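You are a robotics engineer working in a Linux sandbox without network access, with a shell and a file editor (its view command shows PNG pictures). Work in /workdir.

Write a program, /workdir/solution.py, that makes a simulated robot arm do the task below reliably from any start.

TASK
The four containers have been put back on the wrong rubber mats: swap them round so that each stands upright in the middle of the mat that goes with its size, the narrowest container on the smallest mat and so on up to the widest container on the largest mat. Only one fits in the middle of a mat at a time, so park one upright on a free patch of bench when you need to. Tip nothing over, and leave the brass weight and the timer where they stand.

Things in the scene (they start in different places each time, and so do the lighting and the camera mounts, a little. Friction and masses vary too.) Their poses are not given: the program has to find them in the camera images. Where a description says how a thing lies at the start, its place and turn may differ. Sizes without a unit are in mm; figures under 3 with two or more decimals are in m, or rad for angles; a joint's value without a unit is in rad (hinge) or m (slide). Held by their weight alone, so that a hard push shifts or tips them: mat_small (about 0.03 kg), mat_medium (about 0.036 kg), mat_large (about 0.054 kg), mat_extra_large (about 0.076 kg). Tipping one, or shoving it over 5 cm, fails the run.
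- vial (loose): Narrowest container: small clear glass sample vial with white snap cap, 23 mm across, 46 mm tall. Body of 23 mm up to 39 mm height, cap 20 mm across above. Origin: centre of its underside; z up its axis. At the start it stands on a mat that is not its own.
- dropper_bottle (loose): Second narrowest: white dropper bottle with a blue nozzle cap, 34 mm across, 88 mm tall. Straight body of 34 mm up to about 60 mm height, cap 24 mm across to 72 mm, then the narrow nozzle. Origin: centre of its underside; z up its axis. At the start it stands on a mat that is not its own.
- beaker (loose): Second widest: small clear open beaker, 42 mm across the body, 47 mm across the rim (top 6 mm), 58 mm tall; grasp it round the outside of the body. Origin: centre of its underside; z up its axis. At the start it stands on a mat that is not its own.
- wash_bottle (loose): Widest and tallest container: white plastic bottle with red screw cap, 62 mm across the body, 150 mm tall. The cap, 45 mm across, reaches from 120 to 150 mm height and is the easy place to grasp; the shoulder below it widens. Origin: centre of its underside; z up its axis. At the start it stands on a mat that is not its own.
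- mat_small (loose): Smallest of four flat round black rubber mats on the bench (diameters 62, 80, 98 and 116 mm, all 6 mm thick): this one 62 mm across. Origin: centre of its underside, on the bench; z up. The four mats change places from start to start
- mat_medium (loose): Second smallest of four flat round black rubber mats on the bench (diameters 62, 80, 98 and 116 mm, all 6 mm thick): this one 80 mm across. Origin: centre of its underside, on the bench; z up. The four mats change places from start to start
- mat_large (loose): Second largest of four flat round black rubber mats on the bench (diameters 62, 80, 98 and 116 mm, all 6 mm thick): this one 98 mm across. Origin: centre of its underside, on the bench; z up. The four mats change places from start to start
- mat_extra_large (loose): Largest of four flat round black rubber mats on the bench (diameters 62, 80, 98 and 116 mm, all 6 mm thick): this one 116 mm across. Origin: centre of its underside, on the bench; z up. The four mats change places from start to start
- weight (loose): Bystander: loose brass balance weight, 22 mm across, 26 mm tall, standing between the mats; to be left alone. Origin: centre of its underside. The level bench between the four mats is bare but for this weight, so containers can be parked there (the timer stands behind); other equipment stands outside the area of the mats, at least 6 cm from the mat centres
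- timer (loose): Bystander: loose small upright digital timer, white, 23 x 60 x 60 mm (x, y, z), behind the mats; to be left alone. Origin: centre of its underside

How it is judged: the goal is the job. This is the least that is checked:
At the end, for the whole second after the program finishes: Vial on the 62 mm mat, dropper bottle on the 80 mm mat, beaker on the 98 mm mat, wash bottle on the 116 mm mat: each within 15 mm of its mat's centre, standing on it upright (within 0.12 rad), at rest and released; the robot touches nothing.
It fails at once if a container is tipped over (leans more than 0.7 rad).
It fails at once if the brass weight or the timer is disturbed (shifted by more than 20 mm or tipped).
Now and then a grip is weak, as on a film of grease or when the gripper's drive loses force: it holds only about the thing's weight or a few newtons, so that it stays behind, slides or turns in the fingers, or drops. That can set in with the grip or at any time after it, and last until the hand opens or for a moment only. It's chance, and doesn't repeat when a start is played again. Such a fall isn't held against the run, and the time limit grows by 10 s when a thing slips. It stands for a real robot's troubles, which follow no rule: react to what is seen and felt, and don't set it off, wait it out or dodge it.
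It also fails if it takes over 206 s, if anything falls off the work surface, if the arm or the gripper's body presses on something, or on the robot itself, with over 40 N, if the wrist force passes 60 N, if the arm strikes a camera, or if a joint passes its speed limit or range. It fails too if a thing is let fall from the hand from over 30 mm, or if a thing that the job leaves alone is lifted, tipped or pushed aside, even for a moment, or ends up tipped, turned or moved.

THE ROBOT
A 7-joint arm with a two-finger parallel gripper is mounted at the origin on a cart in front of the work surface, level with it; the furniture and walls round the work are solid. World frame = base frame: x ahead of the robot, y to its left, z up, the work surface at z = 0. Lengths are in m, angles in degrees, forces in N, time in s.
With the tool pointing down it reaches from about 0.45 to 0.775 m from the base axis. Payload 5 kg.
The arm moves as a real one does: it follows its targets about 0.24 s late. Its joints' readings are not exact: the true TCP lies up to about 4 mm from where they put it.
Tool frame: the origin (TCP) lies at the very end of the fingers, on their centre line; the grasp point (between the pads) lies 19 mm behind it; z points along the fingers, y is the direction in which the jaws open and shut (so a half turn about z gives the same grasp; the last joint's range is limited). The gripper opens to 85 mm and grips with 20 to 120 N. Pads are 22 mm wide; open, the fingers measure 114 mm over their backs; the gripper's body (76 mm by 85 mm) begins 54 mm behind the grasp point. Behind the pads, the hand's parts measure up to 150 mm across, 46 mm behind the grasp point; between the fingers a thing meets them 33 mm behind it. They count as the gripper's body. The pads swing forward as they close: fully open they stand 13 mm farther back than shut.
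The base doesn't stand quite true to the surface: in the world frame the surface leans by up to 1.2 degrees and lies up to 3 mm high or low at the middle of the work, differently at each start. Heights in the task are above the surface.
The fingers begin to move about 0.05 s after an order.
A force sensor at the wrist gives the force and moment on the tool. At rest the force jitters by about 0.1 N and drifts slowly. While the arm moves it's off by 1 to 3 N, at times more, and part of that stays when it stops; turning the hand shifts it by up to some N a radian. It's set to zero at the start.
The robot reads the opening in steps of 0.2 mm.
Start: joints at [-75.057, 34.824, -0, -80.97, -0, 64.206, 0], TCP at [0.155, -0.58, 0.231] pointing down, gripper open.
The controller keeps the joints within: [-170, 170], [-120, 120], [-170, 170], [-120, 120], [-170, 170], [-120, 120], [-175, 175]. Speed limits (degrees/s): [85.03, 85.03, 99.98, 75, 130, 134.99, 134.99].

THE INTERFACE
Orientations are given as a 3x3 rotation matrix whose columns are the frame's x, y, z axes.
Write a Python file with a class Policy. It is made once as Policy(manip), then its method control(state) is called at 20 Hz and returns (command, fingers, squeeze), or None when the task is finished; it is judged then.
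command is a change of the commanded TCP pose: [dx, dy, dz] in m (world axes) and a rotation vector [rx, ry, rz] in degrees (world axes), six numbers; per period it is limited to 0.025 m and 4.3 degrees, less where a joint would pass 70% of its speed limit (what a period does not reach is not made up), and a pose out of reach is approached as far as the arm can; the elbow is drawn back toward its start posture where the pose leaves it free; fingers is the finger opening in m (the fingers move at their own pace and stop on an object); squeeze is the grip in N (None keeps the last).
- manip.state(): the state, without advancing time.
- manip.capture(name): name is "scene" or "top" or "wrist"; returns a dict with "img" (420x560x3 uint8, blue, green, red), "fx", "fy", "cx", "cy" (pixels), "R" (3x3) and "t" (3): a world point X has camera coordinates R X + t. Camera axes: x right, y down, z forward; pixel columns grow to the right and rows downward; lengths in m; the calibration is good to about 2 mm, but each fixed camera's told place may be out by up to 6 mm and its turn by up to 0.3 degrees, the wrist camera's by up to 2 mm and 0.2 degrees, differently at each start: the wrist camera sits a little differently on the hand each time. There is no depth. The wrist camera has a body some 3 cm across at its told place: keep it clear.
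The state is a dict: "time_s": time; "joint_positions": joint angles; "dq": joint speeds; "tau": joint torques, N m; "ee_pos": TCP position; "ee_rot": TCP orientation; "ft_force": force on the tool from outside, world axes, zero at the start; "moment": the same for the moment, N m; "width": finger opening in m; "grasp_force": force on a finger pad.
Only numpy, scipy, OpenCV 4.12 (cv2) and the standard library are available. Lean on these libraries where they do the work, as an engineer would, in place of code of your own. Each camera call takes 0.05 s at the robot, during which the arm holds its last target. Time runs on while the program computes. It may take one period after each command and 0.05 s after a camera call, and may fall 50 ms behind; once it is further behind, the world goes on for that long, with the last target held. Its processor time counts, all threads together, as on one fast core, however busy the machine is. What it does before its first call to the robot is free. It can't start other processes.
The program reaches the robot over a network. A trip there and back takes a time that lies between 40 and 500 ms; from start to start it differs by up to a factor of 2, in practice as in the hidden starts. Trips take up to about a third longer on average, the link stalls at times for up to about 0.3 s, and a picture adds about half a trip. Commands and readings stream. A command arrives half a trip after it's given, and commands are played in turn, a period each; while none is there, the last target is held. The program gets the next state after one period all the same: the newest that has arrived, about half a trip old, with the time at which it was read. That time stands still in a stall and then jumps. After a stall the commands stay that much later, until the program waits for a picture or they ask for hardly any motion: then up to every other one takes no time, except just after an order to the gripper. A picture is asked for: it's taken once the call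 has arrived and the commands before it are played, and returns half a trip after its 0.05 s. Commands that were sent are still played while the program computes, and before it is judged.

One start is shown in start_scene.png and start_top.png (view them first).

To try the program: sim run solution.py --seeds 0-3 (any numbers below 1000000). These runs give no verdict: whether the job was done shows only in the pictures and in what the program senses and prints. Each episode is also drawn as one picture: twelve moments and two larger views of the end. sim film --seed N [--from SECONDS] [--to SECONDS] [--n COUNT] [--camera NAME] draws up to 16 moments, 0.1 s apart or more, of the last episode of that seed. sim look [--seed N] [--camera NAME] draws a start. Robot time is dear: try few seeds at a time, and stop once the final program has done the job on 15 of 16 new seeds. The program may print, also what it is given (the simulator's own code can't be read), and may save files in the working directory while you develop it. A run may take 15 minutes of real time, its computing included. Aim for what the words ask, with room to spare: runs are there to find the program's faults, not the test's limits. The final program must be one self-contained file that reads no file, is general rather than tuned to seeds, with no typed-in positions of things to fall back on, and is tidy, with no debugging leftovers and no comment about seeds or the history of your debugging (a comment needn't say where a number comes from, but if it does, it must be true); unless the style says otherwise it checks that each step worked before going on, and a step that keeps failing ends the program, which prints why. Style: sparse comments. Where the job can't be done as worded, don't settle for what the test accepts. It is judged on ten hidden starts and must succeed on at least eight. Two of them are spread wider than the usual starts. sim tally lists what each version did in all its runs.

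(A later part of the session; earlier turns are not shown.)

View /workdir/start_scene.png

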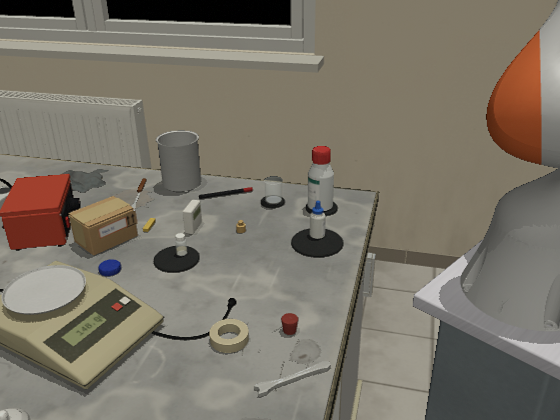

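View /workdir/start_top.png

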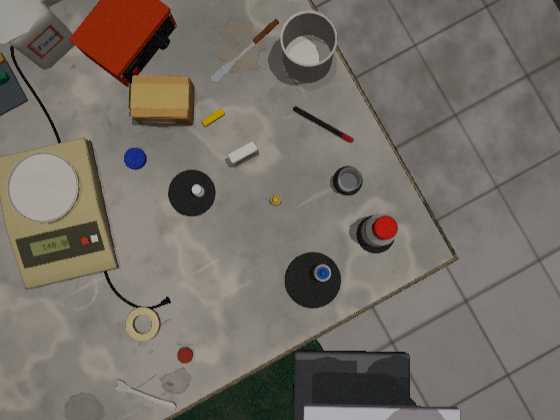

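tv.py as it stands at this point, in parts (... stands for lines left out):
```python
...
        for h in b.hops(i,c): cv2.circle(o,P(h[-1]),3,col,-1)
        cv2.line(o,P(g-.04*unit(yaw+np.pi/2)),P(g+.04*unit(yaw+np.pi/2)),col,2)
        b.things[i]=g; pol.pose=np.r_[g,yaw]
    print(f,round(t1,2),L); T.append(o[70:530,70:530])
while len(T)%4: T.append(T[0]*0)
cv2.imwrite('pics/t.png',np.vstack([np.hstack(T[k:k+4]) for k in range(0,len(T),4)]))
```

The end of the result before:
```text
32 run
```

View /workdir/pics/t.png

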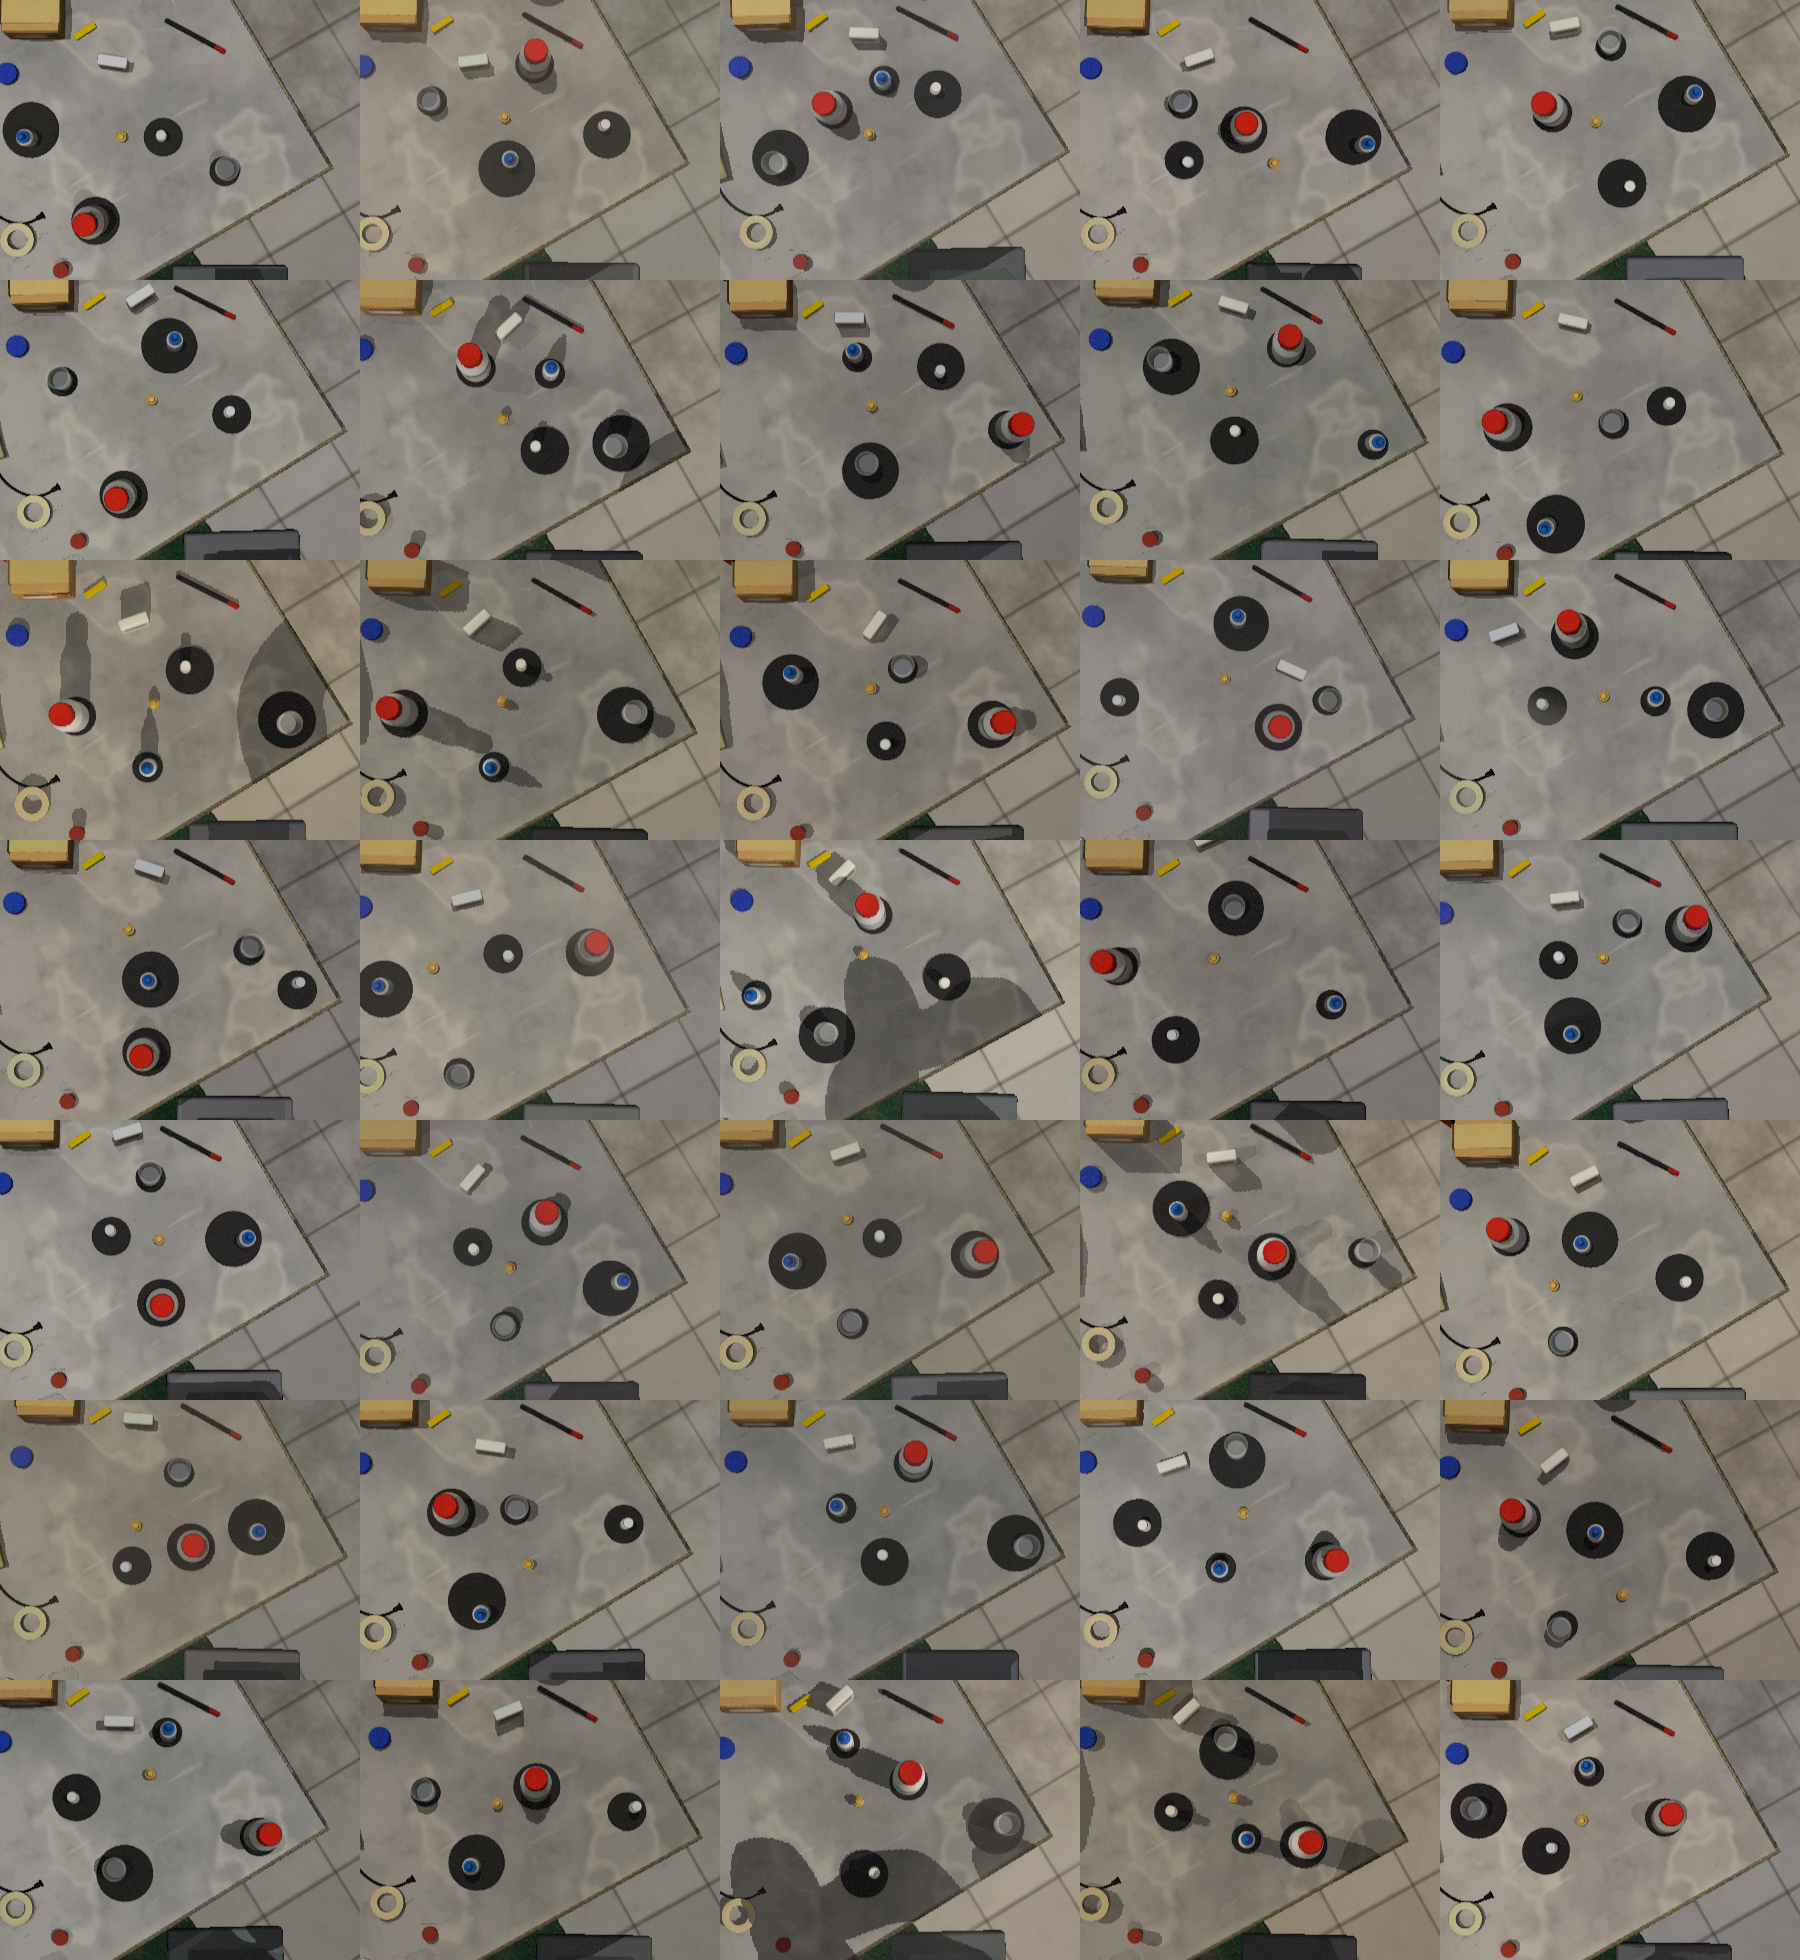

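```bash
cd /workdir; cat > edlib.py <<'E'
s=open('solution.py').read()
def rep(a,b):
    global s
    assert s.count(a)>=1,a
    s=s.replace(a,b)
def between(a,b,new):
    global s
    i=s.index(a); j=s.index(b,i) if b else len(s)
    s=s[:i]+new+s[j:]
def save(): open('solution.py','w').write(s)
E
cat > ed.py <<'E'
from edlib import *
rep('linear_sum_assignment\n','linear_sum_assignment\nfrom scipy.sparse import csr_matrix\nfrom scipy.sparse.csgraph import dijkstra\n')
rep('-log / 0.5','-log / 0.35')
between('    def find_timer','    def mat_edge','''    def match_timer(self, bases, angle):
        """How well the timer's white top fits at each base position, its long side along `angle`."""
        depth, length, height = TIMER_SIZE
        tops = bases + up(height)
        gap = 1.7 * self.pixel_size(tops.mean(0))
        along = np.linspace(-0.4, 0.4, 6)[:, None]
        a, b = unit(angle), unit(angle + np.pi / 2)
        sides = []
        for normal, half, side in ((a, length / 2, depth * b), (b, depth / 2, length * a)):
            for n in (normal, -normal):
                inner, outer = (self.sample(self.cues["white"], tops, n * d + along * side)
                                for d in (half - gap, half + gap))
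                sides.append(np.tanh(np.maximum(inner - outer, 0)).mean(1))
        return (np.mean(sides, axis=0) + np.min(sides, axis=0)) / 2

    def find_timer(self, bases):
        """Base position and long axis of the timer, and its score."""
        spokes = 0.04 * unit(np.linspace(0, 2 * np.pi, 12, endpoint=False))
        white = self.sample(self.cues["white"], bases + up(TIMER_SIZE[2]), np.vstack([np.zeros(3), spokes]))
        bases = bases[white[:, 0] > np.median(white, axis=1) + 0.3]
        angles = np.radians(np.arange(0, 180, 10))
        scores = np.array([self.match_timer(bases, angle) for angle in angles])
        bases = np.vstack([disc_grid(b, 0.004, 0.002) for b in bases[np.argsort(-scores.max(0))[:20]]])
        scores = np.array([self.match_timer(bases, angle) for angle in angles])
        turn, place = np.unravel_index(scores.argmax(), scores.shape)
        return bases[place], unit(angles[turn]), scores.max()

''')
rep('outer > 1.4 * inner','outer > 1.25 * inner')
rep('''            centre = least_squares(lambda c: 1e3 * misfit(c), centre, loss="soft_l1", f_scale=0.3, x_scale=1e-3).x
        return centre, len(rays) / 120''','''            centre = least_squares(lambda c: 1e3 * misfit(c), centre, loss="cauchy", f_scale=0.4, x_scale=1e-3).x
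        return centre, np.sum(np.abs(misfit(centre)[:-1]) < 0.0007) / 120''')
rep('''        grid = grid[span(grid, self.mats.mean(0)) < 0.4]
        weight, weight_score = self.top.find(WEIGHT_OUTLINE, grid, 0.005)
        timer, axis, timer_score = self.top.find_timer(grid)
        if weight_score < 0.4 or timer_score < 0.1:''','''        grid = grid[(span(grid, self.mats.mean(0)) < 0.4) & (self.mat_gaps(grid).min(1) > 0.005)]
        weight, weight_score = self.top.find(WEIGHT_OUTLINE, grid[span(grid, self.mats.mean(0)) < 0.22], 0.005)
        timer, axis, timer_score = self.top.find_timer(grid)
        if weight_score < 0.25 or timer_score < 0.2:''')
rep('REACH[1] + 0.05, 0.005','REACH[1] + 0.09, 0.005')
rep('(span(grid) > REACH[0] - 0.04) & (grid[:, 0] > 0) & top.sees(grid, 10)]','(span(grid) > REACH[0] - 0.04) & (grid[:, 0] > 0.1) & top.sees(grid, 10)]')
rep('self.find_mats(grid)','self.find_mats(grid[span(grid) < REACH[1] + 0.03])')
between('        cells = np.round((self.mats - self.corner)','        self.bare_map =','''        rims = self.mats[:, None] + np.reshape(MAT_RADII, (4, 1, 1)) * unit(np.linspace(0, 2 * np.pi, 24))
        cells = np.round((rims - self.corner)[..., :2] / self.CELL).astype(np.int32).reshape(-1, 2)
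        bare = cv2.fillConvexPoly(np.zeros(regions.shape, np.uint8), cv2.convexHull(cells), 1)
        # Shadows cut the bench into several smooth regions, but these all reach in between the mats.
        overlap = np.bincount(regions[cv2.dilate(bare, np.ones((3, 3))) > 0], minlength=regions.max() + 1)
        bare[(regions > 0) & (overlap[regions] > 8)] = 1
        bare = cv2.morphologyEx(bare, cv2.MORPH_CLOSE, cv2.getStructuringElement(cv2.MORPH_ELLIPSE, (5, 5)))
''')
rep('MAT_CLEAR_ZONE = 0.06\n','')
rep('class Bench:','''class Lattice:
    """A grid of points round two ends, both of them nodes, for finding the cheapest route between them."""

    STEPS = [(a, b) for a in range(3) for b in range(-2, 3) if np.gcd(a, b) == 1 and (a, b) > (0, 0)]

    def __init__(self, start, goal, cell=0.012, margin=18):
        count = max(round(span(start, goal) / cell), 1)
        heading = azimuth(goal - start)
        ahead = np.r_[cell * np.arange(-margin, 0), np.linspace(0, span(start, goal), count + 1),
                      span(start, goal) + cell * np.arange(1, margin + 1)]
        aside = cell * np.arange(-margin, margin + 1)
        points = start + ahead[:, None, None] * unit(heading) + aside[:, None] * unit(heading + np.pi / 2)
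        index = np.arange(len(ahead) * len(aside)).reshape(points.shape[:2])
        self.points = points.reshape(-1, 3)
        self.ends = index[[margin, margin + count], margin]
        self.tail = np.tile(index[:-2, 2:-2].ravel(), len(self.STEPS))
        self.head = np.concatenate([np.roll(index, (-a, -b), (0, 1))[:-2, 2:-2].ravel() for a, b in self.STEPS])
        self.edges = self.points[self.head] - self.points[self.tail]
        self.lengths = span(self.edges)

    def route(self, toll, edge_cost):
        """Cost and points of the cheapest route, given a toll per metre at each point."""
        cost = self.lengths * (toll[self.tail] + toll[self.head]) / 2 + edge_cost + 1e-9
        usable = np.isfinite(cost)
        graph = csr_matrix((cost[usable], (self.tail[usable], self.head[usable])), shape=(len(toll),) * 2)
        total, before = dijkstra(graph, directed=False, indices=self.ends[1], return_predecessors=True)
        nodes = [self.ends[0]]
        while before[nodes[-1]] >= 0:
            nodes.append(before[nodes[-1]])
        return total[self.ends[0]], self.points[nodes]


class Bench:''')
between('        vias = disc_grid(','    def can_stand','''        lattice = Lattice(start, goal)
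        points, ends = lattice.points, lattice.ends
        reach, bare = span(points), self.bare(points)
        others = [m for m in range(4) if m not in (self.mat_under(start), self.mat_under(goal))]
        gaps = self.mat_gaps(points)
        toll = 1 + 1.5 * (gaps.min(1) < kind.radius + 0.01) + 3 * (gaps[:, others].min(1) < kind.radius + 0.01)
        toll = toll + 8 * shortfall(bare, kind.radius + 0.025)
        toll[(reach < min(REACH[0], *reach[ends] - 0.005)) | (reach > max(REACH[1], *reach[ends] + 0.005))] = np.inf
        cluttered = bare < min(kind.radius, *bare[ends] - 0.005)
        yaws = (azimuth(start) + azimuth(goal)) / 2 + np.radians(np.arange(-120, 121, 15))
        costs = [self.stance_cost(i, start, y) + self.stance_cost(i, goal, y) + 0.03 * abs(y - present_yaw) for y in yaws]
        for lift in LIFTS:
            best = (np.inf,)
            for cost, yaw in sorted(zip(costs, yaws)):
                if cost + span(start, goal) >= best[0]:
                    break
                gap = self.clearance(i, points, yaw, lift + MAT_THICKNESS, kind.grip_width)
                blocked = (gap < min(0.012, *gap[ends] - 0.001)) | (cluttered & (lift < TIMER_SIZE[2]))
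                # Moving along the jaw axis keeps a sliding container caged between the pads.
                length, route = lattice.route(np.where(blocked, np.inf, toll + 10 * shortfall(gap, 0.03)),
                                              np.abs(lattice.edges @ unit(yaw)))
                if cost + length < best[0]:
                    best = (cost + length, yaw, lift, route)
            if np.isfinite(best[0]):
                return best[0] + 2 * (lift > LIFTS[0]), *best[1:]
        return np.inf, None, None, None

''')
rep('''        distances = np.r_[0, np.cumsum(span(np.diff(corners, axis=0)))]
''','''        corners = np.vstack([corners[0], (corners[1:] + corners[:-1]) / 2, corners[-1]])
        distances = np.r_[0, np.cumsum(span(np.diff(corners, axis=0)))]
''')
rep('def parking_spots(self, i, count=3)','def parking_spots(self, i, count=2)')
rep("        self.stale_mats = set()\n","        self.unsure = {}                # mats still to be measured by the wrist camera, with the radius to search\n")
between('    def look(','    def locate(','''    def look(self):
        """Take a wrist picture, and update the bench's height and the mat below the hand."""
        bench, view = self.bench, self.wrist_view()
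        for m, radius in enumerate(MAT_RADII):
            distance = span(bench.mats[m], self.pose)
            if distance > 0.2 or not view.sees(bench.mats[m], 30):
                continue
            centre, share = view.measure_mat(bench.mat_level(bench.mats[m]), radius, self.unsure.get(m, 0.008))
            if share < 0.5:
                continue
            bench.height_samples.append((centre, share * radius / MAT_RADII[-1] / (1 + (distance / 0.1) ** 2)))
            bench.refit_plane()
            if distance < radius + 0.05:
                bench.mats[m] = centre
                self.unsure.pop(m, None)
        return view

    def measure(self, m, yaw):
        for turn in (0.0, 0.7, -0.7):
            yield from self.hover(self.bench.mats[m], azimuth(self.bench.mats[m]) + yaw + turn)
            self.look()
            if m not in self.unsure:
                return
        raise Failure(f"the wrist camera does not find the {2000 * MAT_RADII[m]:.0f} mm mat")

''')
between('    def calibrate(','    def inspect(','''    def calibrate(self):
        """Look at the largest mat from two sides, to find the sideways errors of both cameras."""
        bench, seen, turns = self.bench, [], []
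        for yaw in np.radians([-75, 45]):
            self.unsure = dict.fromkeys(range(4), 0.025)
            yield from self.measure(3, yaw)
            seen.append(complex(*bench.mats[3, :2]))
            turns.append(np.exp(1j * self.pose[3]))
        error = (seen[1] - seen[0]) / (turns[1] - turns[0])
        offset = seen[0] - error * turns[0] - complex(*bench.top_mats[3, :2])
        self.mount_error = np.array([error.real, error.imag])
        bench.top_error = np.array([offset.real, offset.imag, 0])
        bench.mats = bench.top_mats + bench.top_error
        bench.things += bench.top_error
        self.unsure = dict.fromkeys(range(3), 0.012)

    def present_turn(self):
        return np.clip(self.pose[3] - azimuth(self.pose), -1.5, 1.5)

''')
rep('''            turn = np.clip(self.pose[3] - azimuth(self.pose), -1.5, 1.5)
            yield from self.hover(bench.things[i], azimuth(bench.things[i]) + turn)''','''            yield from self.hover(bench.things[i], azimuth(bench.things[i]) + self.present_turn())''')
between('    def carry(','    def transfer(','''    def carry(self, i, corners, lift):
        """Lift and carry the gripped container, watching that it stays put in the hand.

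        Stops where it can be set down; returns the setback, if any, and how far it may have slid.
        """
        bench, kind = self.bench, KINDS[i]
        seat = Seat(self.wrist_view(), kind, self.pose[:3] - up(kind.grip_height))
        width, pad_force = self.state["width"], self.state["grasp_force"]

        def feel():
            if self.state["grasp_force"] < 0.7 * pad_force or abs(self.state["width"] - width) > 0.003:
                raise Setback(f"the grip on the {kind.name} gave way")

        def watch():
            feel()
            self.watch_force()

        def see():
            if seat.shift(self.wrist_view()) > SLIP_LIMIT:
                raise Setback(f"the {kind.name} slipped")

        hops, poses = bench.hops(i, corners), None
        try:
            yield from self.move(bench.mat_level(corners[0]) + up(kind.grip_height + LIFTS[0]), 0.04, feel)
            yield from self.settle(0.003)
            see()
            for hop in hops if lift == LIFTS[0] else [np.vstack(hops)]:
                poses = np.c_[hop + up(kind.grip_height + lift), np.full(len(hop), self.pose[3])]
                yield from self.follow(poses, CARRY_SPEED, watch)
                see()
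        except Setback as setback:
            if poses is not None:
                flat = bench.can_stand(i, poses) & (lift == LIFTS[0])
                flat[[0, -1]] = True
                here, stops = span(poses, self.pose).argmin(), np.flatnonzero(flat)
                stop = stops[np.abs(stops - here).argmin()]
                if stop != here:
                    way = np.sign(stop - here)
                    yield from self.follow(poses[np.arange(here, stop + way, way)], CARRY_SPEED / 2)
            return setback, min(seat.shift(self.wrist_view()) + 0.002, 0.035)
        return None, 0.0

''')
between("        try:\n            yield from self.follow([np.r_[grasp","        bench.things[i] = bench.ground(self.pose)",'''        yield from self.follow([np.r_[grasp[:2], self.pose[2] - 0.01, yaw],
                                np.r_[bench.things[i] + up(kind.height + 0.005), yaw]], VERTICAL_SPEED)
        try:
            yield from self.move(grasp, 0.06, self.watch_force)
            yield from self.settle(0.002)
            yield from self.close_hand(kind)
        except Setback:
            yield from self.open_hand(kind.opening)
            yield from self.rise()
            raise
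        setback, slide = yield from self.carry(i, corners, lift)
        if setback:
            near = np.flatnonzero(bench.mat_gaps(self.pose) < kind.radius + 0.02)
            self.unsure.update(dict.fromkeys(near, 0.05))
        if self.state["width"] > kind.grip_width / 2:
            yield from self.touch_down(bench.ground(self.pose)[2] + kind.grip_height, slide)
            yield from self.open_hand(kind.opening)
''')
rep('''mm on the {kind.name}")
''','''mm on the {kind.name}")
        if self.state["grasp_force"] < 0.3 * kind.squeeze:
            raise Setback(f"the grip on the {kind.name} is too weak")
''')
rep("        self.slide = 0.0                # how far the load may have slid down in the hand\n","")
rep('''        yield from self.inspect(0.025)
        bench.top_error = np.median(bench.mats - bench.top_mats, axis=0) * [1, 1, 0]
''','''        yield from self.inspect(0.012)
''')
rep('''            i, goal = bench.next_move(self.pose[3])
''','''            for m in set(bench.ready()) & set(self.unsure):
                if bench.mat_under(bench.things[m]) != m:
                    yield from self.measure(m, self.present_turn())
            i, goal = bench.next_move(self.pose[3])
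''')
save()
t=open('tv.py').read()
t=t.replace("T.append(o[70:530,70:530])","T.append(o[90:510,90:510])").replace("%4","%5").replace("k+4","k+5").replace("len(T),4","len(T),5").replace("cv2.imwrite('pics/t.png',np.vstack([np.hstack(T[k:k+5]) for k in range(0,len(T),5)]))","for n in range(0,len(T),25): cv2.imwrite('pics/t%d.png'%(n//25),np.vstack([np.hstack(T[k:k+5]) for k in range(n,min(n+25,len(T)),5)]))")
t=t.replace("    print(f,round(t1,2),L)","""    g=disc_grid(up(0),.865,.005); g=g[(span(g)>.38)&(g[:,0]>.1)&v.sees(g,10)]; g0=g[span(g)<.805]+up(.006); g=g[(span(g,b.mats.mean(0))<.4)&(b.mat_gaps(g).min(1)>.005)]
    w,tm=b.bystanders[0][0],b.bystanders[2][0]; gw=g[span(g,b.mats.mean(0))<.22]
    sc=lambda m:'%.2f/%.2f'%(v.match(mat_outline(MAT_RADII[m]),b.mats[m][None])[0],v.find(mat_outline(MAT_RADII[m]),g0[(b.mat_gaps(g0)[:,m:]>.02).all(1)],.005)[1])
    print(f[-12:],'T %.2f/%.2f'%(v.find_timer(g)[2],v.find_timer(g[span(g,tm)>.05])[2]),'W %.2f/%.2f'%(v.find(WEIGHT_OUTLINE,gw,.005)[1],v.find(WEIGHT_OUTLINE,gw[span(gw,w)>.04],.005)[1]),[sc(m) for m in range(4)],round(t1,2),[l[0] for l in L],[l[1] for l in L if l[1]>.01],round(sum(l[3] for l in L),1))""")
open('tv.py','w').write(t)
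E
python3 ed.py; OMP_NUM_THREADS=1 python3 tv.py 'data/*.pkl'
```

View /workdir/pics/t0.png

View /workdir/pics/t1.png

```text
15058280.pkl T 0.79/0.39 W 0.93/0.09 ['0.93/0.50', '0.99/0.42', '0.98/0.38', '0.99/0.41'] 0.33 [3, 2, 0, 1, 3] [] 1.6
15058412.pkl T 0.73/0.47 W 0.89/0.07 ['0.98/0.50', '0.84/0.42', '0.99/0.35', '0.99/0.41'] 0.33 [3, 1, 0, 2, 3] [] 1.6
15059519.pkl T 0.71/0.44 W 0.89/0.02 ['0.99/0.53', '0.99/0.42', '0.96/0.33', '0.99/0.39'] 0.32 [3, 2, 3, 1, 0, 1] [] 1.7
15059858.pkl T 0.60/0.35 W 0.86/0.06 ['0.89/0.49', '0.93/0.41', '0.99/0.37', '0.99/0.38'] 0.33 [1, 3, 1, 2, 0, 2] [] 1.6
15065932.pkl T 0.77/0.41 W 0.92/0.00 ['0.96/0.49', '0.99/0.43', '0.98/0.36', '1.00/0.36'] 0.32 [1, 3, 2, 0, 1] [] 2.0
15066440.pkl T 0.68/0.40 W 0.90/0.00 ['0.96/0.49', '0.91/0.41', '1.00/0.41', '0.99/0.38'] 0.31 [3, 1, 3, 2, 0, 2] [] 1.7
15068026.pkl T 0.78/0.43 W 0.92/0.00 ['0.98/0.49', '0.99/0.43', '0.99/0.39', '1.00/0.40'] 0.33 [1, 3, 2, 0, 1] [] 1.9
15068203.pkl T 0.72/0.39 W 0.76/0.00 ['0.92/0.49', '0.70/0.42', '0.97/0.47', '0.98/0.39'] 0.34 [3, 1, 3, 2, 0, 2] [] 1.6
73861671.pkl T 0.72/0.48 W 0.88/0.00 ['0.91/0.51', '0.99/0.42', '0.98/0.36', '0.99/0.40'] 0.33 [1, 3, 2, 0, 1] [] 1.6
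73882641.pkl T 0.79/0.66 W 0.83/0.04 ['0.87/0.51', '0.65/0.40', '0.97/0.36', '0.95/0.36'] 0.33 [3, 1, 3, 2, 0, 2] [] 1.7
73952823.pkl T 0.78/0.47 W 0.79/0.52 ['0.95/0.57', '0.67/0.39', '0.97/0.35', '0.98/0.45'] 0.32 [3, 1, 0, 2, 3] [] 1.6
73993324.pkl T 0.74/0.39 W 0.90/0.05 ['0.89/0.50', '0.99/0.41', '0.99/0.35', '0.99/0.38'] 0.33 [1, 3, 2, 0, 1] [] 1.6
74469825.pkl T 0.66/0.38 W 0.87/0.10 ['0.94/0.49', '0.75/0.42', '0.99/0.43', '0.99/0.36'] 0.33 [1, 3, 1, 2, 0, 2] [] 1.5
74591359.pkl T 0.75/0.45 W 0.89/0.00 ['0.97/0.51', '0.99/0.42', '1.00/0.42', '0.99/0.41'] 0.33 [1, 3, 2, 0, 1] [] 1.9
74725999.pkl T 0.88/0.36 W 0.88/0.21 ['0.98/0.48', '0.69/0.41', '0.99/0.46', '0.99/0.39'] 0.33 [3, 1, 0, 2, 3] [] 1.6
74759988.pkl T 0.71/0.62 W 0.91/0.16 ['0.93/0.52', '0.70/0.43', '0.99/0.47', '0.99/0.43'] 0.33 [3, 1, 0, 2, 3] [] 1.4
75068536.pkl T 0.84/0.42 W 0.90/0.09 ['0.99/0.55', '0.72/0.43', '0.99/0.50', '0.99/0.41'] 0.38 [1, 0, 2, 3, 1] [] 1.7
75251192.pkl T 0.75/0.41 W 0.89/0.05 ['0.92/0.50', '0.99/0.41', '0.92/0.38', '1.00/0.38'] 0.32 [1, 3, 2, 0, 1] [] 1.8
75412027.pkl T 0.79/0.49 W 0.92/0.01 ['0.99/0.48', '0.68/0.40', '0.98/0.43', '0.99/0.37'] 0.41 [1, 0, 2, 3, 1] [] 1.8
75417747.pkl T 0.75/0.57 W 0.90/0.00 ['0.99/0.51', '0.99/0.43', '0.82/0.37', '0.99/0.41'] 0.34 [1, 0, 1, 3, 2, 3] [] 1.8
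75734575.pkl T 0.78/0.43 W 0.91/0.08 ['0.85/0.52', '0.99/0.43', '0.92/0.33', '0.99/0.39'] 0.32 [3, 2, 0, 1, 3] [] 1.6
75897263.pkl T 0.71/0.40 W 0.83/0.01 ['0.94/0.47', '0.99/0.40', '0.98/0.38', '0.99/0.37'] 0.33 [1, 3, 2, 0, 1] [] 1.7
76046490.pkl T 0.83/0.42 W 0.90/0.06 ['1.00/0.48', '0.94/0.40', '0.89/0.35', '1.00/0.39'] 0.33 [0, 1, 0, 2, 3, 2] [] 2.0
76116547.pkl T 0.78/0.42 W 0.89/0.03 ['0.94/0.50', '0.99/0.43', '0.99/0.38', '0.99/0.41'] 0.32 [3, 2, 0, 1, 3] [] 1.8
76340231.pkl T 0.66/0.42 W 0.79/0.00 ['0.93/0.47', '0.97/0.39', '0.89/0.33', '0.98/0.34'] 0.33 [1, 3, 2, 0, 1] [] 1.9
76576424.pkl T 0.79/0.43 W 0.88/0.06 ['0.99/0.49', '0.72/0.42', '0.98/0.39', '0.99/0.35'] 0.36 [1, 0, 2, 3, 1] [] 1.9
76675552.pkl T 0.84/0.44 W 0.91/0.00 ['1.00/0.54', '0.75/0.42', '1.00/0.52', '0.99/0.37'] 0.34 [3, 1, 0, 2, 3] [] 2.1
76758479.pkl T 0.71/0.39 W 0.87/0.05 ['0.93/0.48', '0.99/0.39', '0.91/0.36', '0.99/0.42'] 0.34 [3, 2, 0, 1, 3] [] 1.7
76976396.pkl T 0.73/0.41 W 0.89/0.10 ['0.95/0.51', '0.99/0.41', '0.99/0.37', '0.99/0.38'] 0.34 [3, 2, 0, 1, 3] [] 1.6
77228632.pkl T 0.83/0.35 W 0.80/0.00 ['0.92/0.55', '0.96/0.42', '0.92/0.33', '0.98/0.40'] 0.35 [1, 3, 2, 0, 1] [] 1.8
77322400.pkl T 0.77/0.43 W 0.79/0.00 ['0.93/0.52', '0.95/0.41', '0.95/0.36', '0.97/0.41'] 0.34 [1, 3, 2, 0, 1] [] 1.9
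77391177.pkl T 0.86/0.45 W 0.90/0.05 ['0.82/0.48', '0.99/0.47', '0.99/0.39', '0.99/0.39'] 0.34 [1, 3, 2, 0, 1] [] 1.6
77605309.pkl T 0.70/0.45 W 0.90/0.14 ['0.98/0.48', '0.74/0.41', '0.99/0.45', '0.99/0.41'] 0.32 [1, 3, 1, 2, 0, 2] [] 1.6
77851943.pkl T 0.73/0.36 W 0.86/0.03 ['0.87/0.52', '0.97/0.40', '0.96/0.36', '0.97/0.39'] 0.32 [1, 3, 2, 0, 1] [] 1.7
77941735.pkl T 0.81/0.46 W 0.92/0.00 ['0.88/0.55', '0.99/0.43', '0.99/0.38', '0.99/0.38'] 0.36 [1, 3, 2, 0, 1] [] 1.7
78014992.pkl T 0.72/0.35 W 0.83/0.04 ['0.98/0.49', '0.75/0.41', '0.98/0.37', '0.98/0.35'] 0.32 [3, 1, 0, 2, 3] [] 1.7
78213398.pkl T 0.82/0.44 W 0.88/0.00 ['0.99/0.59', '0.70/0.40', '0.99/0.46', '0.98/0.36'] 0.28 [3, 1, 0, 2, 3] [] 1.8
78431566.pkl T 0.78/0.63 W 0.93/0.11 ['0.81/0.50', '0.76/0.50', '1.00/0.42', '0.99/0.42'] 0.28 [1, 3, 1, 2, 0, 2] [0.035, 0.035] 1.8
78546792.pkl T 0.78/0.41 W 0.89/0.04 ['1.00/0.51', '0.81/0.42', '1.00/0.42', '1.00/0.36'] 0.31 [3, 1, 0, 2, 3] [] 1.8
78617459.pkl T 0.77/0.61 W 0.93/0.00 ['0.96/0.53', '0.99/0.46', '0.99/0.39', '0.99/0.44'] 0.3 [1, 3, 2, 0, 1] [] 1.9
15723281.pkl T 0.73/0.47 W 0.89/0.07 ['0.98/0.50', '0.85/0.40', '0.99/0.35', '0.99/0.40'] 0.29 [3, 1, 0, 2, 3] [] 1.6
15723291.pkl T 0.78/0.39 W 0.93/0.10 ['0.93/0.51', '0.99/0.42', '0.98/0.38', '0.99/0.42'] 0.28 [3, 2, 0, 1, 3] [] 1.6
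15723321.pkl T 0.72/0.44 W 0.89/0.02 ['0.99/0.53', '0.99/0.42', '0.96/0.33', '0.99/0.39'] 0.29 [3, 2, 3, 1, 0, 1] [] 1.7
16355585.pkl T 0.88/0.46 W 0.87/0.06 ['0.98/0.50', '0.77/0.51', '0.98/0.38', '0.80/0.39'] 0.36 [3, 1, 0, 2, 3] [] 1.7
16355972.pkl T 0.82/0.44 W 0.91/0.52 ['0.99/0.52', '0.84/0.42', '1.00/0.41', '1.00/0.39'] 0.32 [3, 1, 0, 2, 3] [] 1.5
16356135.pkl T 0.77/0.50 W 0.93/0.08 ['0.99/0.50', '0.99/0.46', '0.99/0.39', '0.98/0.39'] 0.29 [1, 0, 1, 3, 2, 3] [] 1.4
16356159.pkl T 0.76/0.38 W 0.74/0.00 ['0.93/0.43', '0.97/0.41', '0.93/0.32', '0.99/0.39'] 0.3 [1, 3, 2, 0, 1] [] 1.8
15245960.pkl T 0.65/0.36 W 0.83/0.00 ['0.98/0.46', '0.82/0.38', '0.98/0.38', '0.98/0.33'] 0.28 [1, 0, 2, 3, 1] [] 2.0
15246252.pkl T 0.74/0.52 W 0.89/0.00 ['0.98/0.55', '0.99/0.40', '0.98/0.43', '0.99/0.36'] 0.32 [3, 2, 0, 1, 3] [] 2.0
15253684.pkl T 0.71/0.41 W 0.88/0.00 ['1.00/0.50', '0.94/0.42', '1.00/0.37', '0.99/0.36'] 0.31 [1, 0, 2, 3, 1] [] 1.7
15256605.pkl T 0.66/0.35 W 0.82/0.00 ['0.87/0.46', '0.97/0.37', '0.96/0.34', '0.98/0.33'] 0.3 [1, 3, 2, 0, 1] [] 2.0
```

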